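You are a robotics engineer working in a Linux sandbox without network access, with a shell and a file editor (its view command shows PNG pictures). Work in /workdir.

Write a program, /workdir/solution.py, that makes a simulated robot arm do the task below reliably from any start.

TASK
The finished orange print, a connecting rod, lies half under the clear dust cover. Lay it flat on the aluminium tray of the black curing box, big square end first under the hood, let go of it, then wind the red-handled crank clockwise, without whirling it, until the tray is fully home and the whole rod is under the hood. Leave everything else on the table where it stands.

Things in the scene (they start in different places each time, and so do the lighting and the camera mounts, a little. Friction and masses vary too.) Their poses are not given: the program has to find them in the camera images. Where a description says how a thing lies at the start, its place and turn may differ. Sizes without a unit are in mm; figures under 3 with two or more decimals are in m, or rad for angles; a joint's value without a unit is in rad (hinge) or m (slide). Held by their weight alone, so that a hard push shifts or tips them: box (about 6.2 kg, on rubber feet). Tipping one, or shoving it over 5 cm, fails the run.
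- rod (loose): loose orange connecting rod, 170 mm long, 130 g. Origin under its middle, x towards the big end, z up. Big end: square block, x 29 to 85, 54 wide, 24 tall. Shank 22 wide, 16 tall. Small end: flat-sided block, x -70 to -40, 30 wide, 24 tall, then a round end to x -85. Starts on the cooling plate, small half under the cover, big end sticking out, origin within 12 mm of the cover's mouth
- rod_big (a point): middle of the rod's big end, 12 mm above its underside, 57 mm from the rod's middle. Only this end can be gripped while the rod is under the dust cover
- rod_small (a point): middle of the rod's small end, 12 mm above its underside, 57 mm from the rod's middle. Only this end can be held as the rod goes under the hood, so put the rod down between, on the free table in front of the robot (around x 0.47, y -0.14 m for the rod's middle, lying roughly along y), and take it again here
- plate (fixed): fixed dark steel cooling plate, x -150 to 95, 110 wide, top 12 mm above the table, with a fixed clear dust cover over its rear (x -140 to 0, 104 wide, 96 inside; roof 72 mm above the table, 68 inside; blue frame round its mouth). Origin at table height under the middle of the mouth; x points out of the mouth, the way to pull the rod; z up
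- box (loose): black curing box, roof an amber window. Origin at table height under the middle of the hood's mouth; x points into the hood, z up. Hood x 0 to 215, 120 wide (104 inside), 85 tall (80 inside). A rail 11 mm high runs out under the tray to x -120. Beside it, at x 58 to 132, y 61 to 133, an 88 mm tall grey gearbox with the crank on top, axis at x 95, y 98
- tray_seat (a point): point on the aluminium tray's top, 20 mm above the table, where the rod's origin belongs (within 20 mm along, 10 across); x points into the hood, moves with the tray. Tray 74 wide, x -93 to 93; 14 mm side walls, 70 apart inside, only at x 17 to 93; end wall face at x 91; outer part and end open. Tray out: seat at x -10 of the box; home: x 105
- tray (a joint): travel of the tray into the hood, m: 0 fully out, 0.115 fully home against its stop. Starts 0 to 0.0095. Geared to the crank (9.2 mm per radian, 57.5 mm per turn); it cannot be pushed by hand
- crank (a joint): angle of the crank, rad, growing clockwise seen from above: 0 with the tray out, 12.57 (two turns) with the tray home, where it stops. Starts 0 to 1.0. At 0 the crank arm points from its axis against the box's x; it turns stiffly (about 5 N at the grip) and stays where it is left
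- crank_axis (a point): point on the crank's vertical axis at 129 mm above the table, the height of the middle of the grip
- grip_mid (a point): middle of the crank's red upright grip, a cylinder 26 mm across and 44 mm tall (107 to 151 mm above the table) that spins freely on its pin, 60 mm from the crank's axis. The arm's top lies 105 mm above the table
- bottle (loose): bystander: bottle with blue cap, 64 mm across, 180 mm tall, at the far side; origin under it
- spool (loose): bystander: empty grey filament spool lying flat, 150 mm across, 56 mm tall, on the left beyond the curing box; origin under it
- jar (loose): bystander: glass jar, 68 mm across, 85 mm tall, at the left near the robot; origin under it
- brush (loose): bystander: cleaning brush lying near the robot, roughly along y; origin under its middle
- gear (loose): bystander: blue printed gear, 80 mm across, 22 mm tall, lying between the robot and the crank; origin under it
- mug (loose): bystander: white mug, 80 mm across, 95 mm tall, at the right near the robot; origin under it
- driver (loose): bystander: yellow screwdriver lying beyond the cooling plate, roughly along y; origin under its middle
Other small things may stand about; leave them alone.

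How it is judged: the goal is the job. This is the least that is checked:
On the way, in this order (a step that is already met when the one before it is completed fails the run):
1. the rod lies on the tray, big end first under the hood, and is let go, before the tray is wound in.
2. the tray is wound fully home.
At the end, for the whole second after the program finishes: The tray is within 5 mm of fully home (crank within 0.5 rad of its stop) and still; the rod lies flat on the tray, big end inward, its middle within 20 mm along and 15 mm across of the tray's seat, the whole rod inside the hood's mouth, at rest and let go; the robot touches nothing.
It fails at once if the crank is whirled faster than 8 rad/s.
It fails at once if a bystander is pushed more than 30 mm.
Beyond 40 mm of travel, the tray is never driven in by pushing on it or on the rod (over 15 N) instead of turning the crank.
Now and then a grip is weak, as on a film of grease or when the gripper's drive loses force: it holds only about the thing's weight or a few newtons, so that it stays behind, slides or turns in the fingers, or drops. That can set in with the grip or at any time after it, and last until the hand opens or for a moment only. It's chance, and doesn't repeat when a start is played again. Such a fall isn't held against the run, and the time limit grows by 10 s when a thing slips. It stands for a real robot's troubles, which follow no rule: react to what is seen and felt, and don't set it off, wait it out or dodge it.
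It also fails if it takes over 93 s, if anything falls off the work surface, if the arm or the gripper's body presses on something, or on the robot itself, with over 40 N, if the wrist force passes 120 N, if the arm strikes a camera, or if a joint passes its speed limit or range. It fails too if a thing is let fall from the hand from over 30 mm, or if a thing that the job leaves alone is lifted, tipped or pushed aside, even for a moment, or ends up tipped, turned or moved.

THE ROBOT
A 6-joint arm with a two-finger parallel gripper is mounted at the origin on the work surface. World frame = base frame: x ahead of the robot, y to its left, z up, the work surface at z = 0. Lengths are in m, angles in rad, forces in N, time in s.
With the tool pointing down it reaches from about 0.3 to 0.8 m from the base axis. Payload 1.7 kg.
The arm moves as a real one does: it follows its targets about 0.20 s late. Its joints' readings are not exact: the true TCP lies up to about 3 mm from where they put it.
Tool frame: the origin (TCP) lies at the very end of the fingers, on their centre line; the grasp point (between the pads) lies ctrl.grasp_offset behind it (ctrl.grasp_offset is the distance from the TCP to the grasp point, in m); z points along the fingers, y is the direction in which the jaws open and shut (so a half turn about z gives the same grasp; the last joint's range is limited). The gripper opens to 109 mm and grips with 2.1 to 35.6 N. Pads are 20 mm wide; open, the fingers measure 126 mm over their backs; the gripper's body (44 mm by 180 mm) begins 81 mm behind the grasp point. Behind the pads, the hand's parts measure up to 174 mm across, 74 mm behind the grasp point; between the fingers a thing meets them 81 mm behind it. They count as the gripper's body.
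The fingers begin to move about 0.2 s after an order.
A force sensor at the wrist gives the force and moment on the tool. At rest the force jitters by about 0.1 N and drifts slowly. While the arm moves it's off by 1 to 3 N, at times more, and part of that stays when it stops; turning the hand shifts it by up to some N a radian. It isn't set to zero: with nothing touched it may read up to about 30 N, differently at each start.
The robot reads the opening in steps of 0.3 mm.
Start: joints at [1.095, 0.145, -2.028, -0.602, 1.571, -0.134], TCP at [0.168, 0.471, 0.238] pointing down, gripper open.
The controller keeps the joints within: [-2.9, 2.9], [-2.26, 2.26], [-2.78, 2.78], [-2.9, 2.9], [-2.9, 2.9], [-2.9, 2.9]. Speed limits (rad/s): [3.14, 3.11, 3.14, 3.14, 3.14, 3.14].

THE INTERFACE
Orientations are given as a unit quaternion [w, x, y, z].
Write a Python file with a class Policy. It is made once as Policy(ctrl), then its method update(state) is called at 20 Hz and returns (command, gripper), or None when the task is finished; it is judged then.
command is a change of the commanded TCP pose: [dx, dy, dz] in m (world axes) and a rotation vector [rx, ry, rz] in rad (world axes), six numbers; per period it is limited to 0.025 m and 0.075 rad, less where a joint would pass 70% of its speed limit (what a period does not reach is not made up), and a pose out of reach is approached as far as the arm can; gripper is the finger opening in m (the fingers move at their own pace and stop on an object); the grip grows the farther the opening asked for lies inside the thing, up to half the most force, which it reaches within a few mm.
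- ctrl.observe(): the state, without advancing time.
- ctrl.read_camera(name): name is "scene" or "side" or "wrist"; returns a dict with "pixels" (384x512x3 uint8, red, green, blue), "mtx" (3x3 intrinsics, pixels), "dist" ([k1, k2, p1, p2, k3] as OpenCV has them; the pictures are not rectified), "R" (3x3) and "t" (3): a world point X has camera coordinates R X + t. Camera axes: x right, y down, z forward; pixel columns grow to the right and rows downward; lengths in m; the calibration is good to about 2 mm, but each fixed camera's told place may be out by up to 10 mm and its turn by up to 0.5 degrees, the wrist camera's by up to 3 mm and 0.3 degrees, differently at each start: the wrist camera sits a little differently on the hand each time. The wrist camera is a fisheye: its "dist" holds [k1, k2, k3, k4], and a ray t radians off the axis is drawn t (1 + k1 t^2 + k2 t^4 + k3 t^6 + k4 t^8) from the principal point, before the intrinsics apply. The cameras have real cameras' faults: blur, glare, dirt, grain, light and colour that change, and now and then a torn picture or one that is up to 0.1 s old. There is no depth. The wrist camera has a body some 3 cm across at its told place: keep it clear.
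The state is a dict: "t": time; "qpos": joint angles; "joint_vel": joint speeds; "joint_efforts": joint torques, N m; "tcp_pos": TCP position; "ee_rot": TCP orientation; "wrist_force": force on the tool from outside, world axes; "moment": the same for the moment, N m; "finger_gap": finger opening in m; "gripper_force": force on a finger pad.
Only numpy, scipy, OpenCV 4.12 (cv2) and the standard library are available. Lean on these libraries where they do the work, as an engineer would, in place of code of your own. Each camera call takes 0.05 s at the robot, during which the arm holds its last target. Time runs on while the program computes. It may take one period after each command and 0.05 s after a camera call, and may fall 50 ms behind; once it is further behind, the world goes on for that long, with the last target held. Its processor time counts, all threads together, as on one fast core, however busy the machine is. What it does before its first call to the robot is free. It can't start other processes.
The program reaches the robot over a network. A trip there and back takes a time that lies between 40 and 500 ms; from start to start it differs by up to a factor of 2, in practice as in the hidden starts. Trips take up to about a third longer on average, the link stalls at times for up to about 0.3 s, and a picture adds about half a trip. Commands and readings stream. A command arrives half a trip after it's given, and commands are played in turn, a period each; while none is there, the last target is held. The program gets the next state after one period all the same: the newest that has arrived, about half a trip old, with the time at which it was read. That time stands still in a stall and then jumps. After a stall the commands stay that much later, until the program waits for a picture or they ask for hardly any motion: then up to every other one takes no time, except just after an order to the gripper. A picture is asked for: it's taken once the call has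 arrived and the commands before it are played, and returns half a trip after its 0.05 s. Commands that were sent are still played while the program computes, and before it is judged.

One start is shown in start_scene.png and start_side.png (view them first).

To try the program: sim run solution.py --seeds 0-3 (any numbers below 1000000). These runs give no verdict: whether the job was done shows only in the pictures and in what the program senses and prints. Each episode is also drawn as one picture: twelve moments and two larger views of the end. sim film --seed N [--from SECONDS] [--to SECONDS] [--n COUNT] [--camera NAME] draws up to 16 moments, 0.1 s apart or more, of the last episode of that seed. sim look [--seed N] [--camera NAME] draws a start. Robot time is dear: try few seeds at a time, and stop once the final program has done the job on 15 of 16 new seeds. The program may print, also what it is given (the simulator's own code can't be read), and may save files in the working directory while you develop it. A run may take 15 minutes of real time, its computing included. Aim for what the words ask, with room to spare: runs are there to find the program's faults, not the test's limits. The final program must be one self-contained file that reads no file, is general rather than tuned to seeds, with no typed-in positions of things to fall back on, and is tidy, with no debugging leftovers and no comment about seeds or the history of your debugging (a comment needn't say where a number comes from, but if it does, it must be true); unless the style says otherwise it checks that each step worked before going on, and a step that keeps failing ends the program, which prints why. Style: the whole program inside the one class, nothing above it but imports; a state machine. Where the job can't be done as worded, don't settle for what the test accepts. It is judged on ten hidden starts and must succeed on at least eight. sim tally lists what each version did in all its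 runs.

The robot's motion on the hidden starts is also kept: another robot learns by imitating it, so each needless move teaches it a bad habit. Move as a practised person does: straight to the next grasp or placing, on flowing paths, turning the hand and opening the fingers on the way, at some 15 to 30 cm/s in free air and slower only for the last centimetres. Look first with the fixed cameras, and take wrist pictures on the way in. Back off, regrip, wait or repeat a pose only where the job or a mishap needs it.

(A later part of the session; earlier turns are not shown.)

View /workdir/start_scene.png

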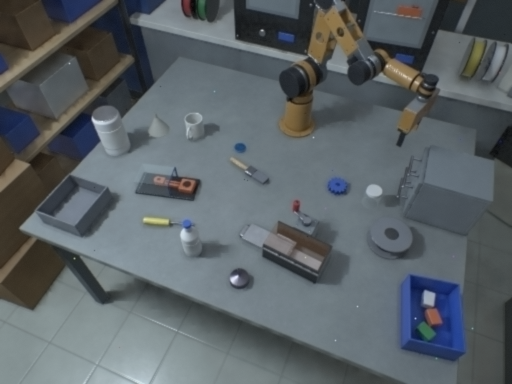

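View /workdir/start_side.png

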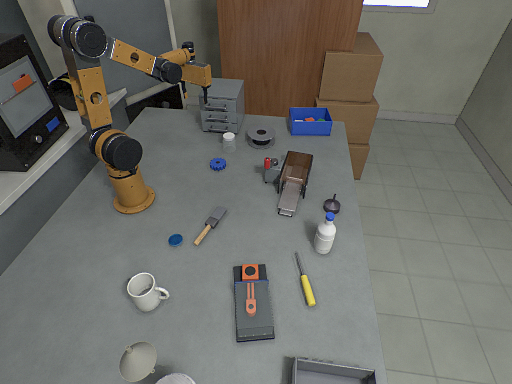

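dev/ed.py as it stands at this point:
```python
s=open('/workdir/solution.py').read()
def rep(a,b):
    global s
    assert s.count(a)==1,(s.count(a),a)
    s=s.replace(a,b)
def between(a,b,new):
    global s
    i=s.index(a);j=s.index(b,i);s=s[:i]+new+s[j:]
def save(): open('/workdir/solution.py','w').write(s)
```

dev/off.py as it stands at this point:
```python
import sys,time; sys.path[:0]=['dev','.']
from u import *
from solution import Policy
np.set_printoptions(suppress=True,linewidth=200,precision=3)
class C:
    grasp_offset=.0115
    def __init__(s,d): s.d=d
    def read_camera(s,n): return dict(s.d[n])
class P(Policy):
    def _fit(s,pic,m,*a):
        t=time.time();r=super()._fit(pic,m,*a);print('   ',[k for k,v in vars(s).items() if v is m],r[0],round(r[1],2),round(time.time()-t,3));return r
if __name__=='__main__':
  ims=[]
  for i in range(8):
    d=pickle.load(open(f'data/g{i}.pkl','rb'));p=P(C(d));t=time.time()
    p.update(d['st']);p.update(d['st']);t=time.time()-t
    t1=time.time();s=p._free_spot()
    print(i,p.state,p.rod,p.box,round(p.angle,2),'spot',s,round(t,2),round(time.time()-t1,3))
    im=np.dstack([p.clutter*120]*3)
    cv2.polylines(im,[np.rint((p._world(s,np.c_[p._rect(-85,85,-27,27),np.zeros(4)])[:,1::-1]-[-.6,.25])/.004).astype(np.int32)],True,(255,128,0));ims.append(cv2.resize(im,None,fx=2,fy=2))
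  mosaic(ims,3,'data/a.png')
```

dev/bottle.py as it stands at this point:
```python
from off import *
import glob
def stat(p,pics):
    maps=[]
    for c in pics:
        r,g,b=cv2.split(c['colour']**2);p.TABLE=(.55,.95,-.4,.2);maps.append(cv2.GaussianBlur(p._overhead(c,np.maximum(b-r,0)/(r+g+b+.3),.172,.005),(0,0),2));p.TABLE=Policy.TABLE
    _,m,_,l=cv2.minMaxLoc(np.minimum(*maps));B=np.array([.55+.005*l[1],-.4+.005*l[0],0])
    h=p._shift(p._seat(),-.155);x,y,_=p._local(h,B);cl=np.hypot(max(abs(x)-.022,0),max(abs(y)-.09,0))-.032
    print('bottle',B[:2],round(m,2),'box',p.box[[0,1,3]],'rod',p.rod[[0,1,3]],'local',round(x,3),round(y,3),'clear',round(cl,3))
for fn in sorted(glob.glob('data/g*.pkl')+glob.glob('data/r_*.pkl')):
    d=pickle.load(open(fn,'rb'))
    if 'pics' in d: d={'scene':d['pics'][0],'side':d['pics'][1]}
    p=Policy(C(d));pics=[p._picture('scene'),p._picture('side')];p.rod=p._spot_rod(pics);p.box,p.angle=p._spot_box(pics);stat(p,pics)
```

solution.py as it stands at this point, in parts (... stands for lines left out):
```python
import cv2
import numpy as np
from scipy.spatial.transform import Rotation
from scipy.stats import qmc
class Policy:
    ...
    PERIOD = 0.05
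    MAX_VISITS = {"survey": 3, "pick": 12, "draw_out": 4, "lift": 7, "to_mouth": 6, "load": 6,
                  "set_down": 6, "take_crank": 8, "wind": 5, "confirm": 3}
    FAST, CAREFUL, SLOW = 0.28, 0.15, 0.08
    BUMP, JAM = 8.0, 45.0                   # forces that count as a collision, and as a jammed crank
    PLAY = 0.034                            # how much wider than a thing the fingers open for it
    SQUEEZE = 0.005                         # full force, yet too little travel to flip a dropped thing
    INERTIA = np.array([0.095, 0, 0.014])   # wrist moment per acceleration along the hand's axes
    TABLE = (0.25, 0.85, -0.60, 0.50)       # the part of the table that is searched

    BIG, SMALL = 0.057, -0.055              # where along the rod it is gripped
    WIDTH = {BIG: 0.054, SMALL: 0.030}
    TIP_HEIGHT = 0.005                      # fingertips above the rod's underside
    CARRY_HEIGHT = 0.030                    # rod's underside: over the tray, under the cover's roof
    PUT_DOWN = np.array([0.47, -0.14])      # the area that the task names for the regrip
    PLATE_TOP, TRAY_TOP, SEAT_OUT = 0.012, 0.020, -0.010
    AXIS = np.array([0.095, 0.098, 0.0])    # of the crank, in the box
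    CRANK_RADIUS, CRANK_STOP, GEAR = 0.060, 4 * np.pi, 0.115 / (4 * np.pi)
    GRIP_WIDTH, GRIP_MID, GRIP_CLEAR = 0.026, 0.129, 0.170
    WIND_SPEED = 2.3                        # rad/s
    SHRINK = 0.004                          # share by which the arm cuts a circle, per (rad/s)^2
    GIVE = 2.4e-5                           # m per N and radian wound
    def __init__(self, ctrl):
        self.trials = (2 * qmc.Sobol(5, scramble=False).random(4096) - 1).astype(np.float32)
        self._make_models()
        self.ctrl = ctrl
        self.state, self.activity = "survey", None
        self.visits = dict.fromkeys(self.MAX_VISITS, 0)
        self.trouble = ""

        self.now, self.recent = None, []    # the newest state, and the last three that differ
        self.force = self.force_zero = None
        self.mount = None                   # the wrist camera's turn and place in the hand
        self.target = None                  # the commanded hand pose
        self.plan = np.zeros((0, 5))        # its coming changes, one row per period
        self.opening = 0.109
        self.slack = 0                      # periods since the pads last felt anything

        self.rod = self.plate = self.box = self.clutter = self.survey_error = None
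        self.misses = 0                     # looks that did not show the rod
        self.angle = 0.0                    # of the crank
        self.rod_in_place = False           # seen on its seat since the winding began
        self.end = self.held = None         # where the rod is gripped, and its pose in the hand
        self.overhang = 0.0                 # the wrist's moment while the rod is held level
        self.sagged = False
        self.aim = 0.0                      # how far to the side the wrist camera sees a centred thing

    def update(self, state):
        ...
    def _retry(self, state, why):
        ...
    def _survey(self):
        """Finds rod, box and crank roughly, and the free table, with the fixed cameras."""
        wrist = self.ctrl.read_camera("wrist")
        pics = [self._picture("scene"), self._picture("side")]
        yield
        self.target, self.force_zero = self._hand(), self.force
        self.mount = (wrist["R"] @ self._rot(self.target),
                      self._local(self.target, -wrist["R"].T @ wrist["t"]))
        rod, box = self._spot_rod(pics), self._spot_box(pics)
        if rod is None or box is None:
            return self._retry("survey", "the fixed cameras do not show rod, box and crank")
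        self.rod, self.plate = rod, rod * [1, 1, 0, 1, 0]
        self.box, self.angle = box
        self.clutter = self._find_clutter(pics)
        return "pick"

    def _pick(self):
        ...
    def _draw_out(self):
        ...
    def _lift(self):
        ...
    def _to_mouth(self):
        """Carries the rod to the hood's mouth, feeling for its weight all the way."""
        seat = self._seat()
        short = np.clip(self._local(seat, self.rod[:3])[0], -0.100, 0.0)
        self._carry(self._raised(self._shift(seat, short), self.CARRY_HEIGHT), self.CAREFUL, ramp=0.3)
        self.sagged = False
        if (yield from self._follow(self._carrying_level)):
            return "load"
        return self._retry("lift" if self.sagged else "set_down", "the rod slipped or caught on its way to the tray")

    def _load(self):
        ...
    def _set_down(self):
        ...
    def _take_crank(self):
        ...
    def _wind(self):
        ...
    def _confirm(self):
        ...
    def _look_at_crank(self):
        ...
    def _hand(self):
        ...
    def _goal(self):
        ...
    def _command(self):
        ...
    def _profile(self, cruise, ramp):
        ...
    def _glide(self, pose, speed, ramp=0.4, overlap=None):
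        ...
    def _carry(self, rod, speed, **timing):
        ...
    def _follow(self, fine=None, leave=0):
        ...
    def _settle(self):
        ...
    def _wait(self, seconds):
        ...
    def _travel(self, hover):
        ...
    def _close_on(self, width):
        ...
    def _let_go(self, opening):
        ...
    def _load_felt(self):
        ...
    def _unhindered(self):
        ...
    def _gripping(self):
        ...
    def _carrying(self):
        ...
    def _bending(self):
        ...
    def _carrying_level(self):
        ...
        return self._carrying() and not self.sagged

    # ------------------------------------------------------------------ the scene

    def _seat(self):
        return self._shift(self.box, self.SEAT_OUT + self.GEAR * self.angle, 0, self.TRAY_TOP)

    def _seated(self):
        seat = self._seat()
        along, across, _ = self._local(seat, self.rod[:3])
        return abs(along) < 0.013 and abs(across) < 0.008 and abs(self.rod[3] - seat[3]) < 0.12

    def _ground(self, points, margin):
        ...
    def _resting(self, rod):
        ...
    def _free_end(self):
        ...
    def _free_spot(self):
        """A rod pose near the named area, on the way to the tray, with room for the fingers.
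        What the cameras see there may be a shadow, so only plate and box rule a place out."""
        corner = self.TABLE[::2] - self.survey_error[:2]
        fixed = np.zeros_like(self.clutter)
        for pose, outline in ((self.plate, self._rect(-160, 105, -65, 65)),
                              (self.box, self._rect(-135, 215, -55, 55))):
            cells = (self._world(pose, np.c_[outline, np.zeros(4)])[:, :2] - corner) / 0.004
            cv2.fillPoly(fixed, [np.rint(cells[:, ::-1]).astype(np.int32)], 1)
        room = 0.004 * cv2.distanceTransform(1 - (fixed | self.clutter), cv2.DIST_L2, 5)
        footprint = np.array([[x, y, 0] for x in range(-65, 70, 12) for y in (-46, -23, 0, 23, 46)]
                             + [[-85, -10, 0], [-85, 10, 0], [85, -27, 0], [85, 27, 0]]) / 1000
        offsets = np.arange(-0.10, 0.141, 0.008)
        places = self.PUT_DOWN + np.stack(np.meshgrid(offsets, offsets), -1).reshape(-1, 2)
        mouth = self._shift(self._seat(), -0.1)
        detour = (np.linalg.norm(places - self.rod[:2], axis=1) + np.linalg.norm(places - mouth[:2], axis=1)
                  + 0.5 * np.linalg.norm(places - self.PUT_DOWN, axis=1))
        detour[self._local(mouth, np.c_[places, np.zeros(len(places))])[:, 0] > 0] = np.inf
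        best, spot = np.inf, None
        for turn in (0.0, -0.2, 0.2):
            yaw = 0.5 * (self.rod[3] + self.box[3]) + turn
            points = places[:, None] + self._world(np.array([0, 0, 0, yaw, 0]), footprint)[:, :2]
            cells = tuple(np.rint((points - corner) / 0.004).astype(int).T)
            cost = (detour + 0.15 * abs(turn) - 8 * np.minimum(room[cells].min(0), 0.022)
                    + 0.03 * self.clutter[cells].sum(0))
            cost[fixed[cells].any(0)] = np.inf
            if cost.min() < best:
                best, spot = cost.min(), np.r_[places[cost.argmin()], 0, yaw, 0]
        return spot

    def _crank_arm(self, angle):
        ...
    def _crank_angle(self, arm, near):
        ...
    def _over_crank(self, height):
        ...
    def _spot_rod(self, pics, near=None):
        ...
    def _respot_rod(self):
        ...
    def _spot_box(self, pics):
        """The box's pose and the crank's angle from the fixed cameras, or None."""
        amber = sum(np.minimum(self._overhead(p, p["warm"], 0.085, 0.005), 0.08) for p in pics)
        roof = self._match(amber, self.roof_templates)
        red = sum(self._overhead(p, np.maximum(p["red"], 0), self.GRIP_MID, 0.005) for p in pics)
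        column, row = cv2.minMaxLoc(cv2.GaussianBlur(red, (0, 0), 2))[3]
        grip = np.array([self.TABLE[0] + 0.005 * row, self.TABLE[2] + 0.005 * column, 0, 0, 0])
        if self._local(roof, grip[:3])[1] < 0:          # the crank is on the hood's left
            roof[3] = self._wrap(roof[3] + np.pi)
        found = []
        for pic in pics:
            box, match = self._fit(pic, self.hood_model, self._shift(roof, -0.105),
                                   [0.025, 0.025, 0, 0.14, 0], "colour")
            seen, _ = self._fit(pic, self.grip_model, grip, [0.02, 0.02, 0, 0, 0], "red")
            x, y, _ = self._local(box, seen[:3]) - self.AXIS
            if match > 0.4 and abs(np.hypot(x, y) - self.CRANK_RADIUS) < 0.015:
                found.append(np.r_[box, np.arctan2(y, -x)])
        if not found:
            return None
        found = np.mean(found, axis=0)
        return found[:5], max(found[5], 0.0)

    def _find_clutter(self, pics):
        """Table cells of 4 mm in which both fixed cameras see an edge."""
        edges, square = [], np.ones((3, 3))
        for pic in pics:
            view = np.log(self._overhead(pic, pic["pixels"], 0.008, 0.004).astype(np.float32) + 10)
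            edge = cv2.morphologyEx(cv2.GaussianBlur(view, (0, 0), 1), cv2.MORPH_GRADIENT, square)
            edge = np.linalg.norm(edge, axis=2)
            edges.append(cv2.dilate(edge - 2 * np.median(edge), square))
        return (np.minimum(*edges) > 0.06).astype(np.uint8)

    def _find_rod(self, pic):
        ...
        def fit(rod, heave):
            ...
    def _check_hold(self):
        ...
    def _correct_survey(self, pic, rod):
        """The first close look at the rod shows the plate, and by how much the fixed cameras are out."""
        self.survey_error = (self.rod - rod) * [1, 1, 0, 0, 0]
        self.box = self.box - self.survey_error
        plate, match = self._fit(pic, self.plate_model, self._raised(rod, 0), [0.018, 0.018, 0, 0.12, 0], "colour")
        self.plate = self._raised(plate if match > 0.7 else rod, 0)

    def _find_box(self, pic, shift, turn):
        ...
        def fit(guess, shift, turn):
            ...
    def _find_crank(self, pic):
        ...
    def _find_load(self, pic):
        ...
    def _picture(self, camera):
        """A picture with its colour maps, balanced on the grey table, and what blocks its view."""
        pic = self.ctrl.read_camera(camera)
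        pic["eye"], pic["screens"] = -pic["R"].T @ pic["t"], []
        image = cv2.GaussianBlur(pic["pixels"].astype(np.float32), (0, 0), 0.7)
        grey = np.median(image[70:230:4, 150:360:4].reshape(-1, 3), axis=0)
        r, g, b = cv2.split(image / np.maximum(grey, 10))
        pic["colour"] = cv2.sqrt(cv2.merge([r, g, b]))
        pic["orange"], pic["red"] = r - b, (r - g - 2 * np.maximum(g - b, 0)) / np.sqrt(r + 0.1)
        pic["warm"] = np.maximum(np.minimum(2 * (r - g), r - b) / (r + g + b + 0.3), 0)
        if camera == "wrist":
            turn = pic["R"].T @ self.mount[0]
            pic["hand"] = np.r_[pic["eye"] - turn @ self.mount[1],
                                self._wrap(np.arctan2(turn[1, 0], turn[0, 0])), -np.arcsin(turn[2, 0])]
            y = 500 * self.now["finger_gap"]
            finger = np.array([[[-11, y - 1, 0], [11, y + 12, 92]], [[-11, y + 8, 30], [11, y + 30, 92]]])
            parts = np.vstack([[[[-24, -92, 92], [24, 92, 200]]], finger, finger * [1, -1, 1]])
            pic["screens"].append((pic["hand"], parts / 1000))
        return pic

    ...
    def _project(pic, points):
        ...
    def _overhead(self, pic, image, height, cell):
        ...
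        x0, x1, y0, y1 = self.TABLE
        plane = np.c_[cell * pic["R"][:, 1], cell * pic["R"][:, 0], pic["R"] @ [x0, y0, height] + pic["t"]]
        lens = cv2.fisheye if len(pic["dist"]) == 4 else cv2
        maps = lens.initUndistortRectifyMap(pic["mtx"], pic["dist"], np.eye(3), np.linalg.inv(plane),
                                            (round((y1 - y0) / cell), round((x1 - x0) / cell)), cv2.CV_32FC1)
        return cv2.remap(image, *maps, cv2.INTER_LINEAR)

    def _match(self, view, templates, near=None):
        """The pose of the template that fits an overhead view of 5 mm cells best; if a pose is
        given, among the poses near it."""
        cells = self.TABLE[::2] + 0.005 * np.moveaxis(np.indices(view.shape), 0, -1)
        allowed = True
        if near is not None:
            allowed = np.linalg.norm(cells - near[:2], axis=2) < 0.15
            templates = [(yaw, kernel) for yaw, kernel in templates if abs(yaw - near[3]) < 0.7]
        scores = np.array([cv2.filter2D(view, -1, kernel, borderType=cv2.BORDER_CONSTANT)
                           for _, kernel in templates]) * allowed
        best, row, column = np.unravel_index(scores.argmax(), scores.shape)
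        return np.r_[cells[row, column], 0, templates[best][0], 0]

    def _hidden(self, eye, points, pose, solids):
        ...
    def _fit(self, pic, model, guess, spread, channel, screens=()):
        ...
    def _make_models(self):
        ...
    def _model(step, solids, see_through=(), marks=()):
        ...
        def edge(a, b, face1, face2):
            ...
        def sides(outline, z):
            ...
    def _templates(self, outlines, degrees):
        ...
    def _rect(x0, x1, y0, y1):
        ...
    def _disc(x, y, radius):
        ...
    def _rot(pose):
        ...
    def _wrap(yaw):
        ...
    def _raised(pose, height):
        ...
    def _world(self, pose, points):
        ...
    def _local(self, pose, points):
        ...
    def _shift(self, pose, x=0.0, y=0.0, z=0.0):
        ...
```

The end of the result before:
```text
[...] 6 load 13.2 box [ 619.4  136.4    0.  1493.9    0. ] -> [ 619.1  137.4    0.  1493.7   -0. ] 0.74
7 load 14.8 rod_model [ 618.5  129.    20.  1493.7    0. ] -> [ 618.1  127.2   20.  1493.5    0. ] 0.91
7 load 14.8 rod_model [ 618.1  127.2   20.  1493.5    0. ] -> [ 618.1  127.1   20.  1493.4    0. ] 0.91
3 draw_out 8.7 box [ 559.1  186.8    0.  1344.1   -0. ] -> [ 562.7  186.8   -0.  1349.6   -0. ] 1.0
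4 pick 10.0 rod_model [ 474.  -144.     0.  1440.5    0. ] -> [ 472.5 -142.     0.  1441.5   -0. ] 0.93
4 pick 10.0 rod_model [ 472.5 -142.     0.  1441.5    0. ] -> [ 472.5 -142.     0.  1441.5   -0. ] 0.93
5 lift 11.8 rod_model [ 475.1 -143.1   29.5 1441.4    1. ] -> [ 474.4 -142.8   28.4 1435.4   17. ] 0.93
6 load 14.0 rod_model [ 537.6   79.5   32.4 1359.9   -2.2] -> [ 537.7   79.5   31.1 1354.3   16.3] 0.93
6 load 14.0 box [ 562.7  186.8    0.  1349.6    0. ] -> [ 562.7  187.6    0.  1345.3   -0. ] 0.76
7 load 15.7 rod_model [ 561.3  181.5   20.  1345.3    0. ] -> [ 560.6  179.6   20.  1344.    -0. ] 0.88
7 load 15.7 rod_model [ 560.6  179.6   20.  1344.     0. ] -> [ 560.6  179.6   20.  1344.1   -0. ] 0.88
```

```bash
cd /workdir/dev; python3 - <<'E'
from ed import *
rep("""        seat = self._seat()
        short = np.clip(self._local(seat, self.rod[:3])[0], -0.100, 0.0)
        self._carry(self._raised(self._shift(seat, short), self.CARRY_HEIGHT), self.CAREFUL, ramp=0.3)
""","""        self._carry(self._raised(self._mouth(), self.CARRY_HEIGHT), self.CAREFUL, ramp=0.3)
""")
rep("""    def _seated(self):""",'''    def _mouth(self):
        """The rod's pose before it goes in; at an angle if that keeps the hand off the bottle."""
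        seat = self._seat()
        along = self._local(seat, self.rod[:3])[0]
        if along > -0.08:
            return self._shift(seat, min(along, 0.0))
        options = []
        for short, turn in ((0.1, 0.0), (0.085, 0.0), (0.085, -0.1), (0.08, -0.2)):
            pose = self._shift(self._shift(seat, 0.085 - short) + [0, 0, 0, turn, 0], -0.085)
            room = 0.025
            if self.bottle is not None:
                beside = np.abs(self._local(self._shift(pose, self.SMALL), self.bottle)[:2]) - [0.022, 0.090]
                room = min(room, np.linalg.norm(np.maximum(beside, 0)) - 0.032)
            options.append((room, pose))
        return max(options, key=lambda option: option[0])[1]

    def _seated(self):''')
rep("""    def _find_clutter(""",'''    def _spot_bottle(self, pics):
        """Where both fixed cameras see the bottle's blue cap near the tray's end, or None."""
        blue = np.minimum(*[cv2.GaussianBlur(self._overhead(p, p["blue"], 0.172, 0.005), (0, 0), 2.5) for p in pics])
        cells = self._cells(blue)
        blue[np.linalg.norm(cells - self._shift(self.box, -0.16)[:2], axis=2) > 0.25] = 0
        return np.r_[cells.reshape(-1, 2)[blue.argmax()], 0] if blue.max() > 0.02 else None

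    def _find_clutter(''')
rep("""        column, row = cv2.minMaxLoc(cv2.GaussianBlur(red, (0, 0), 2))[3]
        grip = np.array([self.TABLE[0] + 0.005 * row, self.TABLE[2] + 0.005 * column, 0, 0, 0])
""","""        grip = np.r_[self._cells(red).reshape(-1, 2)[cv2.GaussianBlur(red, (0, 0), 2).argmax()], 0, 0, 0]
""")
rep("""        cells = self.TABLE[::2] + 0.005 * np.moveaxis(np.indices(view.shape), 0, -1)
        allowed = True""","""        cells, allowed = self._cells(view), True""")
rep("""    def _match(""",'''    def _cells(self, view):
        """The x and y of each 5 mm cell of an overhead view."""
        return self.TABLE[::2] + 0.005 * np.moveaxis(np.indices(view.shape), 0, -1)

    def _match(''')
rep("""        pic["warm"] = np.maximum(np.minimum(2 * (r - g), r - b) / (r + g + b + 0.3), 0)
""","""        pic["warm"] = np.maximum(np.minimum(2 * (r - g), r - b), 0) / (r + g + b + 0.3)
        pic["blue"] = np.maximum(b - r, 0) / (r + g + b + 0.3)
""")
rep("        self.clutter = self._find_clutter(pics)\n","        self.bottle, self.clutter = self._spot_bottle(pics), self._find_clutter(pics)\n")
rep("self.box = self.clutter = self.survey_error = None","self.box = self.bottle = self.clutter = self.survey_error = None")
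rep("""        self.box = self.box - self.survey_error
""","""        self.box = self.box - self.survey_error
        if self.bottle is not None:
            self.bottle = self.bottle - self.survey_error[:3]
""")
rep("TABLE = (0.25, 0.85, -0.60, 0.50)","TABLE = (0.25, 0.88, -0.60, 0.50)")
rep("np.arange(-0.10, 0.141, 0.008)","np.arange(-0.096, 0.121, 0.008)")
rep("Finds rod, box and crank roughly, and the free table, with","Finds rod, box, crank and bottle roughly, and the free table, with")
save()
E
cd ..; cat > dev/b2.py <<'E'
from off import *
import glob
for fn in sorted(glob.glob('data/r_*.pkl')):
    d=pickle.load(open(fn,'rb'));d={'scene':d['pics'][0],'side':d['pics'][1]}
    p=Policy(C(d));pics=[p._picture('scene'),p._picture('side')];p.rod=p._spot_rod(pics);p.box,p.angle=p._spot_box(pics);p.bottle=p._spot_bottle(pics)
    m=p._mouth();print(fn,p.bottle,p.box[[0,1,3]],round(p.angle,2),p._local(p._seat(),m[:3]),round(m[3]-p.box[3],2))
E
python3 dev/b2.py; cat solution.py
```

```text
data/r_1094.pkl [ 0.77 -0.12  0.  ] [0.685 0.147 1.382] 1.05 [-0.1 -0.  -0. ] 0.0
data/r_1148.pkl [ 0.815 -0.125  0.   ] [0.662 0.06  1.366] 0.48 [-0.1 -0.   0. ] 0.0
data/r_1177.pkl [ 0.79  -0.165  0.   ] [0.651 0.123 1.792] 0.38 [-0.1 -0.  -0. ] 0.0
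data/r_1230.pkl [ 0.82 -0.1   0.  ] [0.633 0.117 1.499] 0.11 [-0.1 -0.  -0. ] 0.0
data/r_1233.pkl [ 0.82  -0.065  0.   ] [0.615 0.13  1.436] 0.08 [-0.1  0.   0. ] 0.0
data/r_1255.pkl [ 0.785 -0.15   0.   ] [0.667 0.159 1.342] 0.57 [-0.1  0.   0. ] 0.0
data/r_1281.pkl [ 0.805 -0.145  0.   ] [0.648 0.066 1.582] 0.31 [-0.1  0.  -0. ] 0.0
data/r_1314.pkl [ 0.83 -0.1   0.  ] [0.593 0.095 1.51 ] 0.05 [-0.1  0.   0. ] 0.0
data/r_1356.pkl [ 0.75 -0.1   0.  ] [0.578 0.138 1.324] 0.87 [-0.1  0.  -0. ] 0.0
data/r_1358.pkl [0.52  0.205 0.   ] [0.621 0.141 1.492] 0.17 [-0.1  0.   0. ] 0.0
data/r_1361.pkl [ 0.75 -0.06  0.  ] [0.556 0.19  1.344] 0.41 [-0.1 -0.   0. ] 0.0
data/r_1385.pkl [ 0.805 -0.08   0.   ] [0.572 0.061 1.715] 0.0 [-0.1 -0.  -0. ] 0.0
data/r_1389.pkl [ 0.825 -0.08   0.   ] [0.637 0.133 1.362] 0.95 [-0.1  0.  -0. ] 0.0
data/r_1405.pkl [ 0.785 -0.095  0.   ] [0.684 0.134 1.395] 0.6 [-0.085  0.     0.   ] 0.0
data/r_1414.pkl [ 0.805 -0.1    0.   ] [0.624 0.113 1.45 ] 0.28 [-0.1 -0.  -0. ] 0.0
data/r_1466.pkl [ 0.81  -0.075  0.   ] [0.667 0.134 1.765] 0.66 [-0.085  0.     0.   ] 0.0
data/r_1519.pkl [ 0.77 -0.14  0.  ] [0.592 0.15  1.371] 0.45 [-0.1 -0.  -0. ] 0.0
data/r_1520.pkl [ 0.415 -0.1    0.   ] [0.526 0.059 1.328] 0.67 [-0.078  0.017 -0.   ] -0.2
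data/r_1540.pkl [ 0.8   -0.105  0.   ] [0.574 0.176 1.714] 0.21 [-0.1  0.   0. ] 0.0
data/r_1593.pkl [ 0.825 -0.14   0.   ] [0.611 0.056 1.62 ] 0.44 [-0.1  0.  -0. ] 0.0
data/r_1712.pkl [ 0.83 -0.13  0.  ] [0.668 0.134 1.453] 0.44 [-0.1 -0.   0. ] 0.0
data/r_1808.pkl None [0.566 0.134 1.412] 0.11 [-0.1 -0.   0. ] 0.0
import cv2
import numpy as np
from scipy.spatial.transform import Rotation
from scipy.stats import qmc


class Policy:
    """Draws the rod from under its cover, regrips it, lays it on the tray and winds the tray home.

    A state machine: each state is a generator that yields once per control period and returns
    the name of the next state.

        survey -> pick -> draw_out -> pick -> lift -> to_mouth -> load
               -> take_crank -> wind -> confirm

    A rod that slips goes through set_down and back to pick; a lost crank goes back to take_crank.

    A pose is (x, y, z, yaw, pitch). The hand's pose has its origin at the TCP, x towards the wrist
    camera and z up the fingers, so that hand and rod have the same axes in a grip. Shapes are
    written in mm, everything else is in m, rad, N and s.
    """

    PERIOD = 0.05
    MAX_VISITS = {"survey": 3, "pick": 12, "draw_out": 4, "lift": 7, "to_mouth": 6, "load": 6,
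                  "set_down": 6, "take_crank": 8, "wind": 5, "confirm": 3}
    FAST, CAREFUL, SLOW = 0.28, 0.15, 0.08
    BUMP, JAM = 8.0, 45.0                   # forces that count as a collision, and as a jammed crank
    PLAY = 0.034                            # how much wider than a thing the fingers open for it
    SQUEEZE = 0.005                         # full force, yet too little travel to flip a dropped thing
    INERTIA = np.array([0.095, 0, 0.014])   # wrist moment per acceleration along the hand's axes
    TABLE = (0.25, 0.88, -0.60, 0.50)       # the part of the table that is searched

    BIG, SMALL = 0.057, -0.055              # where along the rod it is gripped
    WIDTH = {BIG: 0.054, SMALL: 0.030}
    TIP_HEIGHT = 0.005                      # fingertips above the rod's underside
    CARRY_HEIGHT = 0.030                    # rod's underside: over the tray, under the cover's roof
    PUT_DOWN = np.array([0.47, -0.14])      # the area that the task names for the regrip

    PLATE_TOP, TRAY_TOP, SEAT_OUT = 0.012, 0.020, -0.010
    AXIS = np.array([0.095, 0.098, 0.0])    # of the crank, in the box
    CRANK_RADIUS, CRANK_STOP, GEAR = 0.060, 4 * np.pi, 0.115 / (4 * np.pi)
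    GRIP_WIDTH, GRIP_MID, GRIP_CLEAR = 0.026, 0.129, 0.170
    WIND_SPEED = 2.3                        # rad/s
    SHRINK = 0.004                          # share by which the arm cuts a circle, per (rad/s)^2
    GIVE = 2.4e-5                           # m per N and radian wound

    def __init__(self, ctrl):
        self.trials = (2 * qmc.Sobol(5, scramble=False).random(4096) - 1).astype(np.float32)
        self._make_models()
        self.ctrl = ctrl
        self.state, self.activity = "survey", None
        self.visits = dict.fromkeys(self.MAX_VISITS, 0)
        self.trouble = ""

        self.now, self.recent = None, []    # the newest state, and the last three that differ
        self.force = self.force_zero = None
        self.mount = None                   # the wrist camera's turn and place in the hand
        self.target = None                  # the commanded hand pose
        self.plan = np.zeros((0, 5))        # its coming changes, one row per period
        self.opening = 0.109
        self.slack = 0                      # periods since the pads last felt anything

        self.rod = self.plate = self.box = self.bottle = self.clutter = self.survey_error = None
        self.misses = 0                     # looks that did not show the rod
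        self.angle = 0.0                    # of the crank
        self.rod_in_place = False           # seen on its seat since the winding began
        self.end = self.held = None         # where the rod is gripped, and its pose in the hand
        self.overhang = 0.0                 # the wrist's moment while the rod is held level
        self.sagged = False
        self.aim = 0.0                      # how far to the side the wrist camera sees a centred thing

    def update(self, state):
        if self.now is None:
            self.now, self.recent, self.force = state, [state], state["wrist_force"]
            self.target = self._hand()
        self.now, self.force = state, 0.5 * (self.force + state["wrist_force"])
        if state["t"] > self.recent[-1]["t"] + 0.5 * self.PERIOD:
            self.recent = self.recent[-2:] + [state]
            self.slack = self.slack + 1 if state["gripper_force"] < 0.3 else 0

        while self.state not in ("done", "failed"):
            if self.activity is None:
                self.visits[self.state] += 1
                if self.visits[self.state] > self.MAX_VISITS[self.state]:
                    self.state = "failed"
                    break
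                self.activity = getattr(self, "_" + self.state)()
            try:
                next(self.activity)
                return self._command(), self.opening
            except StopIteration as end:
                self.state, self.activity = end.value, None
        print("Done: the rod is under the hood and the tray is home." if self.state == "done"
              else f"Giving up: {self.trouble}.")
        return None

    def _retry(self, state, why):
        """Notes what went wrong and names the state that deals with it."""
        self.trouble = why
        print(f"{self.now['t']:.1f} s: {why}")
        return state

    # ------------------------------------------------------------------ states

    def _survey(self):
        """Finds rod, box, crank and bottle roughly, and the free table, with the fixed cameras."""
        wrist = self.ctrl.read_camera("wrist")
        pics = [self._picture("scene"), self._picture("side")]
        yield
        self.target, self.force_zero = self._hand(), self.force
        self.mount = (wrist["R"] @ self._rot(self.target),
                      self._local(self.target, -wrist["R"].T @ wrist["t"]))
        rod, box = self._spot_rod(pics), self._spot_box(pics)
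        if rod is None or box is None:
            return self._retry("survey", "the fixed cameras do not show rod, box and crank")
        self.rod, self.plate = rod, rod * [1, 1, 0, 1, 0]
        self.box, self.angle = box
        self.bottle, self.clutter = self._spot_bottle(pics), self._find_clutter(pics)
        return "pick"

    def _pick(self):
        """Grips the rod: by its big end while it is on the plate, else by its small end."""
        self.rod = self._resting(self.rod)
        self.end = self._free_end()
        hover = self._shift(self.rod, self.end) * [1, 1, 1, 1, 0]
        hover[2] += 0.065 if self.end == self.BIG else 0.045
        if self.end == self.BIG:
            self.opening = self.WIDTH[self.BIG] + self.PLAY
        if not (yield from self._travel(hover)):
            return self._retry("pick", "the hand met something on its way to the rod")

        pic = self._picture("wrist")
        rod = self._find_rod(pic)
        if rod is None:
            self.misses += 1
            if self.misses > 3:
                return self._retry("failed", "the rod is not seen lying flat anywhere near")
            self._glide(self._raised(hover, 0.12), self.CAREFUL)
            yield from self._follow()
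            self._respot_rod()
            return self._retry("pick", "the wrist camera does not show the rod")
        if self.survey_error is None:
            self._correct_survey(pic, rod)
        self.rod = rod
        if self._seated():
            return "take_crank"
        grasp = self._shift(rod, self.end, 0, self.TIP_HEIGHT)
        along, across, _ = self._local(hover, grasp[:3])
        if self._free_end() != self.end or abs(along) > 0.05 or abs(across) > 0.035:
            return self._retry("pick", "the rod is not where it was expected")

        self.opening = self.WIDTH[self.end] + self.PLAY
        self._glide(grasp + [0, 0, 0.028, 0, 0], self.CAREFUL, ramp=0.25)
        self._glide(grasp, self.SLOW, ramp=0.25, overlap=0.2)
        if not (yield from self._close_on(self.WIDTH[self.end])):
            return self._retry("pick", "the fingers did not close on the rod")
        self.held = np.array([-self.end, 0, -self.TIP_HEIGHT, 0, 0])
        return "draw_out" if self.end == self.BIG else "lift"

    def _draw_out(self):
        """Draws the rod out from under the cover and lays it on the free table."""
        spot = self._free_spot()
        if spot is None:
            yield from self._let_go(self.WIDTH[self.BIG] + self.PLAY)
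            return self._retry("failed", "there is no free place on the table to regrip the rod")
        lifted = self._raised(self.rod, self.CARRY_HEIGHT)
        under_cover = max(0.0, 0.085 - self._local(self.plate, self.rod[:3])[0])
        self._carry(lifted, self.SLOW, ramp=0.2)
        self._carry(self._shift(lifted, under_cover), 0.2, overlap=0.25)
        self._carry(self._raised(spot, self.CARRY_HEIGHT), 0.2, overlap=0.4)
        self._carry(self._raised(spot, 0.001), self.SLOW, overlap=0.25)
        if not (yield from self._follow(self._carrying)):
            return self._retry("set_down", "the rod slipped or caught on its way out")
        self.rod = spot
        self.opening = self.WIDTH[self.BIG] + 0.022
        yield from self._wait(0.15)
        self._find_box(self._picture("wrist"), 0.016, 0.06)
        yield from self._let_go(self.opening)
        return "pick"

    def _lift(self):
        """Lifts the rod by its small end and checks it: one that has sagged would ram the tray."""
        self._carry(self._raised(self.rod, self.CARRY_HEIGHT), self.CAREFUL, ramp=0.25)
        if (yield from self._follow(self._carrying)):
            yield from self._wait(0.15)
            self.overhang = self._bending()
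            if self._check_hold():
                return "to_mouth"
        return self._retry("set_down", "the rod has slid or turned in the fingers")

    def _to_mouth(self):
        """Carries the rod to the hood's mouth, feeling for its weight all the way."""
        self._carry(self._raised(self._mouth(), self.CARRY_HEIGHT), self.CAREFUL, ramp=0.3)
        self.sagged = False
        if (yield from self._follow(self._carrying_level)):
            return "load"
        return self._retry("lift" if self.sagged else "set_down", "the rod slipped or caught on its way to the tray")

    def _load(self):
        """Checks rod and hood from close by, slides the rod in and lays it on the tray."""
        yield from self._wait(0.1)
        pic = self._check_hold()
        if not pic:
            return self._retry("set_down", "the rod has slid or turned in the fingers")
        if not self._find_box(pic, 0.012, 0.04):
            return self._retry("load", "the wrist camera does not show the hood")
        self.aim = self._world(self.held, [self.SMALL, 0, 0])[1]
        seat = self._shift(self._seat(), -0.002)
        self._carry(self._raised(seat, self.CARRY_HEIGHT), self.CAREFUL)
        self._carry(self._raised(seat, self.TRAY_TOP + 0.001), 0.04, ramp=0.25, overlap=0.25)
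        if not (yield from self._follow(self._carrying)):
            return self._retry("set_down", "the rod slipped or caught under the hood")
        self.opening = self.GRIP_WIDTH + self.PLAY
        yield from self._wait(0.25)
        seated = self._find_load(self._picture("wrist"))
        yield from self._let_go(self.opening)
        return "take_crank" if seated else self._retry("pick", "the rod is not seen on its seat")

    def _set_down(self):
        """After a slip: lowers what is still in the fingers and opens them for a fresh grip."""
        self._carrying()
        if self.end == self.SMALL:                      # the rod may have nudged the box
            self._find_box(self._picture("wrist"), 0.012, 0.04)
        if self._gripping():
            rest = self._world(self._resting(self.rod), [self.end, 0, self.TIP_HEIGHT + 0.002])
            self.force_zero = self.force
            self._glide(self._goal() - [0, 0, max(self._goal()[2] - rest[2], 0), 0, 0], 0.035, ramp=0.25)
            yield from self._follow(self._unhindered)
        elif self.end == self.BIG:                      # left behind, out of the wrist camera's view
            self._respot_rod()
        yield from self._let_go(self.WIDTH[self.end] + self.PLAY)
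        return "pick"

    def _take_crank(self):
        """Goes over to the crank and grips it."""
        self.opening = self.GRIP_WIDTH + self.PLAY
        start = self._goal()
        self._glide(self._raised(start, self.GRIP_CLEAR + 0.005), self.FAST)
        self._glide(self._over_crank(self.GRIP_CLEAR), self.FAST, overlap=0.55 if start[2] < 0.07 else 0.15)
        if not (yield from self._follow(self._unhindered)):
            return self._retry("take_crank", "the hand met something on its way to the crank")
        if not (yield from self._look_at_crank()):
            return self._retry("take_crank", "the wrist camera does not show the crank")

        self._glide(self._over_crank(self.GRIP_CLEAR - 0.008), self.CAREFUL, ramp=0.2)
        self._glide(self._over_crank(self.GRIP_MID - self.ctrl.grasp_offset), 0.12, ramp=0.25, overlap=0.2)
        if not (yield from self._close_on(self.GRIP_WIDTH)):
            return self._retry("take_crank", "the fingers did not close on the crank")
< truncated lines 271-652 >
...ood_model[0], samples + np.outer([1, 0, 0, 0], travel)]),
                 np.vstack([self.hood_model[1], solids + travel]))

        def fit(guess, shift, turn):
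            return self._fit(pic, model, guess, [shift, shift, 0, turn, 0], "colour", [(self.rod, self.rod_model[1])])

        box, match = fit(self.box, shift, turn)
        if match < 0.62:
            around = [fit(self._shift(self.box, x, y), 0.017, 0.17)
                      for x in (-0.015, 0.015, 0.045) for y in (-0.03, 0, 0.03)]
            other, better = fit(max(around, key=lambda found: found[1])[0], 0.005, 0.03)
            if better > match + 0.08:
                box, match = other, better
        if match > 0.5:
            self.box = self._raised(box, 0)
        return match > 0.5

    def _find_crank(self, pic):
        """Refines the crank's axis and angle in a wrist picture; False if its grip does not show."""
        axis = np.r_[self._world(self.box, self.AXIS), 0, 0]
        ring = axis[:3] + [self._crank_arm(a) for a in np.linspace(0, 2 * np.pi, 120)]
        red = cv2.remap(cv2.GaussianBlur(pic["red"], (0, 0), 4),
                        self._project(pic, [ring + [0, 0, 0.135]]).astype(np.float32), None, cv2.INTER_LINEAR)
        grip, match = self._fit(pic, self.grip_model, np.r_[ring[red.argmax()], 0, 0], [0.008, 0.008, 0, 0, 0], "red")
        pin, pin_match = self._fit(pic, self.pin_model, grip, [0.004, 0.004, 0, 0, 0], "red")
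        hub, hub_match = self._fit(pic, self.hub_model, axis, [0.004, 0.004, 0, 0, 0], "colour")
        grip, hub = pin if pin_match > 0.7 else grip, hub if hub_match > 0.6 else axis
        arm = (grip - hub)[:3] * [1, 1, 0]
        if max(match, pin_match) < 0.6 or abs(np.linalg.norm(arm) - self.CRANK_RADIUS) > 0.005:
            return False
        self.box = self.box + (hub - axis) * [1, 1, 0, 0, 0]
        self.angle = self._crank_angle(arm, self.angle)
        return True

    def _find_load(self, pic):
        """Whether the rod is seen on its seat. Once the winding has begun, the rod's place also
        tells the crank's whole turns."""
        self.rod = self._seat()
        rod = self._find_rod(pic)
        if rod is None:
            return False
        self.rod = rod
        if self.visits["wind"]:
            turns = round(self._local(self._seat(), rod[:3])[0] / (2 * np.pi * self.GEAR))
            self.angle += 2 * np.pi * turns
        return self._seated()

    # ------------------------------------------------------------------ pictures

    def _picture(self, camera):
        """A picture with its colour maps, balanced on the grey table, and what blocks its view."""
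        pic = self.ctrl.read_camera(camera)
        pic["eye"], pic["screens"] = -pic["R"].T @ pic["t"], []
        image = cv2.GaussianBlur(pic["pixels"].astype(np.float32), (0, 0), 0.7)
        grey = np.median(image[70:230:4, 150:360:4].reshape(-1, 3), axis=0)
        r, g, b = cv2.split(image / np.maximum(grey, 10))
        pic["colour"] = cv2.sqrt(cv2.merge([r, g, b]))
        pic["orange"], pic["red"] = r - b, (r - g - 2 * np.maximum(g - b, 0)) / np.sqrt(r + 0.1)
        pic["warm"] = np.maximum(np.minimum(2 * (r - g), r - b), 0) / (r + g + b + 0.3)
        pic["blue"] = np.maximum(b - r, 0) / (r + g + b + 0.3)
        if camera == "wrist":
            turn = pic["R"].T @ self.mount[0]
            pic["hand"] = np.r_[pic["eye"] - turn @ self.mount[1],
                                self._wrap(np.arctan2(turn[1, 0], turn[0, 0])), -np.arcsin(turn[2, 0])]
            y = 500 * self.now["finger_gap"]
            finger = np.array([[[-11, y - 1, 0], [11, y + 12, 92]], [[-11, y + 8, 30], [11, y + 30, 92]]])
            parts = np.vstack([[[[-24, -92, 92], [24, 92, 200]]], finger, finger * [1, -1, 1]])
            pic["screens"].append((pic["hand"], parts / 1000))
        return pic

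    @staticmethod
    def _project(pic, points):
        seen = np.asarray(points) @ pic["R"].T + pic["t"]
        flat = np.maximum(seen.reshape(-1, 1, 3), [-np.inf, -np.inf, 1e-3])
        lens = cv2.fisheye if len(pic["dist"]) == 4 else cv2
        pixels = lens.projectPoints(flat, np.zeros(3), np.zeros(3), pic["mtx"], pic["dist"])[0]
        return pixels.reshape(seen.shape[:-1] + (2,))

    def _overhead(self, pic, image, height, cell):
        """The image laid on a level plane over the table: rows along x, columns along y."""
        x0, x1, y0, y1 = self.TABLE
        plane = np.c_[cell * pic["R"][:, 1], cell * pic["R"][:, 0], pic["R"] @ [x0, y0, height] + pic["t"]]
        lens = cv2.fisheye if len(pic["dist"]) == 4 else cv2
        maps = lens.initUndistortRectifyMap(pic["mtx"], pic["dist"], np.eye(3), np.linalg.inv(plane),
                                            (round((y1 - y0) / cell), round((x1 - x0) / cell)), cv2.CV_32FC1)
        return cv2.remap(image, *maps, cv2.INTER_LINEAR)

    def _cells(self, view):
        """The x and y of each 5 mm cell of an overhead view."""
        return self.TABLE[::2] + 0.005 * np.moveaxis(np.indices(view.shape), 0, -1)

    def _match(self, view, templates, near=None):
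        """The pose of the template that fits an overhead view of 5 mm cells best; if a pose is
        given, among the poses near it."""
        cells, allowed = self._cells(view), True
        if near is not None:
            allowed = np.linalg.norm(cells - near[:2], axis=2) < 0.15
            templates = [(yaw, kernel) for yaw, kernel in templates if abs(yaw - near[3]) < 0.7]
        scores = np.array([cv2.filter2D(view, -1, kernel, borderType=cv2.BORDER_CONSTANT)
                           for _, kernel in templates]) * allowed
        best, row, column = np.unravel_index(scores.argmax(), scores.shape)
        return np.r_[cells[row, column], 0, templates[best][0], 0]

    def _hidden(self, eye, points, pose, solids):
        """Which points lie behind one of the solid blocks of a thing at this pose."""
        start = self._local(pose, eye)
        reach = (solids - start)[..., None] / (self._local(pose, points) - start + 1e-9).T
        enter, leave = reach.min(1).max(1), reach.max(1).min(1)
        return ((enter < leave) & (enter < 1) & (leave > 0)).any(0)

    def _fit(self, pic, model, guess, spread, channel, screens=()):
        """Moves a model, by up to about `spread`, until its edges lie on the picture's: first a
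        search over trial poses, then robust least squares. In a one-colour map only the outline
        counts, bright inside. Returns the pose and the share of its visible edges that were found."""
        (samples, solids), image = model, pic[channel]
        spread, pose = np.asarray(spread) + 1e-6, guess.copy()
        for reach, window in ((30, 1.5), (5, 1.0), (5, 0.8)):
            place, along, face1, face2 = (samples @ self._rot(pose).T).transpose(1, 0, 2)
            place = place + pose[:3]
            view = pic["eye"] - place
            front1, front2 = (face1 * view).sum(1) > 0, (face2 * view).sum(1) > 0
            seen = front1 != front2 if image.ndim == 2 else front1 | front2
            seen &= view @ pic["R"][2] < -0.3 * np.linalg.norm(view, axis=1)
            for owner, blocks in ((pose, solids), *pic["screens"], *screens):
                seen &= ~self._hidden(pic["eye"], place, owner, blocks)
            if seen.sum() < 15:
                return guess, 0.0

            # How far each edge sample moves across its edge, in pixels, as the pose changes.
            nudged = [self._world(pose + d, samples[seen, 0]) for d in 1e-4 * np.eye(5)]
            uv = self._project(pic, [place[seen], (place + 1e-4 * along)[seen],
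                                     (place + 1e-4 * (face1 + face2))[seen], *nudged])
            uv, tangent, outward, moved = uv[0], uv[1] - uv[0], uv[2] - uv[0], uv[3:] - uv[0]
            across = tangent[:, ::-1] * [1, -1] / (np.linalg.norm(tangent, axis=1, keepdims=True) + 1e-12)
            across *= np.where((across * outward).sum(1, keepdims=True) < 0, -1, 1)
            jacobian = (moved * across).sum(2).T / 1e-4 * spread

            # Edge strength on a line across each sample, in steps of half a pixel.
            steps = np.arange(-2 * reach, 2 * reach + 1) / 2
            lines = (uv[:, None] + steps[:, None] * across[:, None]).astype(np.float32)
            slope = np.gradient(cv2.remap(image, lines, None, cv2.INTER_LINEAR,
                                          borderMode=cv2.BORDER_REPLICATE), axis=1)
            edges = np.maximum(-slope, 0) if image.ndim == 2 else np.linalg.norm(slope, axis=2)

            change = np.zeros(5)
            if reach > 5:
                noise = 3 * np.median(np.abs(slope)) + 0.012
                votes = cv2.GaussianBlur(edges / (edges + noise), (9, 1), 1.5)[::2]
                index = self.trials @ (2 * jacobian[::2].T).astype(np.float32) + (2 * reach + 0.5)
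                index = np.clip(index, 0, 4 * reach).astype(np.int32) + len(steps) * np.arange(len(votes))
                change += self.trials[votes.ravel()[index].sum(1).argmax()]
            for _ in range(6):
                expected = jacobian @ change
                near = edges ** 2 * np.exp(-0.5 * ((steps - expected[:, None]) / window) ** 2)
                strength = near.sum(1) / (5 * window)
                offset = near @ steps / (near.sum(1) + 1e-12) - expected
                weight = strength / (strength + noise ** 2) / (1 + offset ** 2)
                pull = jacobian.T @ (weight * offset) - 0.5 * ((pose - guess) / spread + change)
                change += np.linalg.solve(jacobian.T * weight @ jacobian + 0.5 * np.eye(5), pull)
            pose += change * spread
        found = weight > 0.3
        if image.ndim == 2:                             # what glare has bleached is not missing
            inside = cv2.remap(pic["pixels"], lines[:, [2 * reach - 4]], None, cv2.INTER_LINEAR)
            bleached = ~found & (inside[:, 0].min(1) > 190)
            return pose, found.sum() / max(len(found) - bleached.sum(), 0.65 * len(found))
        return pose, found.mean()

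    # ------------------------------------------------------------------ shapes

    def _make_models(self):
        rect, disc = self._rect, self._disc
        big_end, shank = rect(29.6, 84.4, -26.4, 26.4), rect(-40, 29, -11, 11)
        small_end = np.vstack([disc(-70, 0, 15)[6:19], [[-0.04, -0.015], [-0.04, 0.015]]])
        self.rod_model = self._model(
            0.004, [(big_end, 0, 24), (shank, 0, 16)], [(small_end, 0, 24)],
            marks=[(disc(57, 0, 17.8), 24), (disc(-65, 0, 8), 24)])
        self.plate_model = self._model(0.006, [(rect(-150, 95, -55, 55), 0, 12)])
        self.grip_model = self._model(0.004, [], [(disc(0, 0, 13), 107, 151)])
        self.pin_model = self._model(0.004, [], marks=[(disc(0, 0, 6), 152)])
        self.hub_model = self._model(0.004, [], marks=[(disc(0, 0, 15), 108)])
        self.hood_model = self._model(
            0.009, [(rect(0, 215, 52, 60), 5, 85), (rect(0, 215, -60, -52), 5, 85),
                    (rect(207, 215, -52, 52), 5, 85), (rect(58, 132, 61, 133), 5, 88)],
            marks=[(rect(0, 207, -52, 52), 85), (disc(95, 98, 15), 108)])
        self.tray_model = self._model(0.007, [(rect(-93, 93, -37, 37), 17, 20)],
                                      marks=[(rect(17, 93, -36.5, 36.5), 34)])
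        self.rod_templates = self._templates([big_end, shank, small_end], range(-90, 270, 12))
        self.roof_templates = self._templates([rect(-105, 105, -54, 54)], range(0, 180, 9))

    @staticmethod
    def _model(step, solids, see_through=(), marks=()):
        """Edge samples of upright prisms (outline, bottom, top) and of flat dark marks (outline,
        height), and the blocks that hide things. A sample holds its place, its direction and the
        normals of the two faces that meet there."""
        up, samples = np.array([0.0, 0.0, 1.0]), []

        def edge(a, b, face1, face2):
            length = np.linalg.norm(b - a)
            n = max(1, round(length / step))
            samples.extend([a + (b - a) * (i + 0.5) / n, (b - a) / length, face1, face2] for i in range(n))

        def sides(outline, z):
            a = np.c_[outline, np.full(len(outline), z / 1000)]
            b = np.roll(a, -1, axis=0)
            out = np.cross(b - a, up) / np.linalg.norm(b - a, axis=1, keepdims=True)
            return zip(a, b, out, np.roll(out, 1, axis=0))

        for outline, bottom, top in (*solids, *see_through):
            height = up * (top - bottom) / 1000
            for a, b, out, previous in sides(outline, bottom):
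                edge(a, b, -up, out)
                edge(a + height, b + height, up, out)
                edge(a, a + height, previous, out)
        for outline, z in marks:
            for a, b, out, _ in sides(outline, z):
                edge(a, b, up, -up - 0.01 * out)
        blocks = [[np.r_[outline.min(0), bottom / 1000] + 5e-4, np.r_[outline.max(0), top / 1000] - 5e-4]
                  for outline, bottom, top in solids]
        return np.array(samples), np.array(blocks).reshape(-1, 2, 3)

    def _templates(self, outlines, degrees):
        """For each yaw, a kernel of 5 mm cells that sets a shape against its surroundings."""
        templates = []
        for yaw in np.radians(degrees):
            shape = np.zeros((55, 55), np.uint8)
            for outline in outlines:
                corners = self._world(np.array([0, 0, 0, yaw, 0]), np.c_[outline, np.zeros(len(outline))])
                cells = np.rint(16 * (corners[:, 1::-1] / 0.005 + 27)).astype(np.int32)
                cv2.fillPoly(shape, [cells], 255, shift=4)
            ring = cv2.dilate(shape, np.ones((7, 7))) - shape
            templates.append((yaw, (shape / shape.sum() - ring / ring.sum()).astype(np.float32)))
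        return templates

    @staticmethod
    def _rect(x0, x1, y0, y1):
        return np.array([[x0, y0], [x1, y0], [x1, y1], [x0, y1]]) / 1000

    @staticmethod
    def _disc(x, y, radius):
        angles = np.linspace(0, 2 * np.pi, 24, endpoint=False)
        return np.c_[x + radius * np.cos(angles), y + radius * np.sin(angles)] / 1000

    # ------------------------------------------------------------------ poses

    @staticmethod
    def _rot(pose):
        return Rotation.from_euler("ZY", pose[3:5]).as_matrix()

    @staticmethod
    def _wrap(yaw):
        """The same yaw within half a turn of the y axis, along which the job runs."""
        return (yaw + np.pi / 2) % (2 * np.pi) - np.pi / 2

    @staticmethod
    def _raised(pose, height):
        """The pose made level, at this height."""
        return np.r_[pose[:2], height, pose[3], 0.0]

    def _world(self, pose, points):
        return np.asarray(points) @ self._rot(pose).T + pose[:3]

    def _local(self, pose, points):
        return (np.asarray(points) - pose[:3]) @ self._rot(pose)

    def _shift(self, pose, x=0.0, y=0.0, z=0.0):
        """The pose moved along its own axes."""
        return np.r_[self._world(pose, [x, y, z]), pose[3:]]
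```

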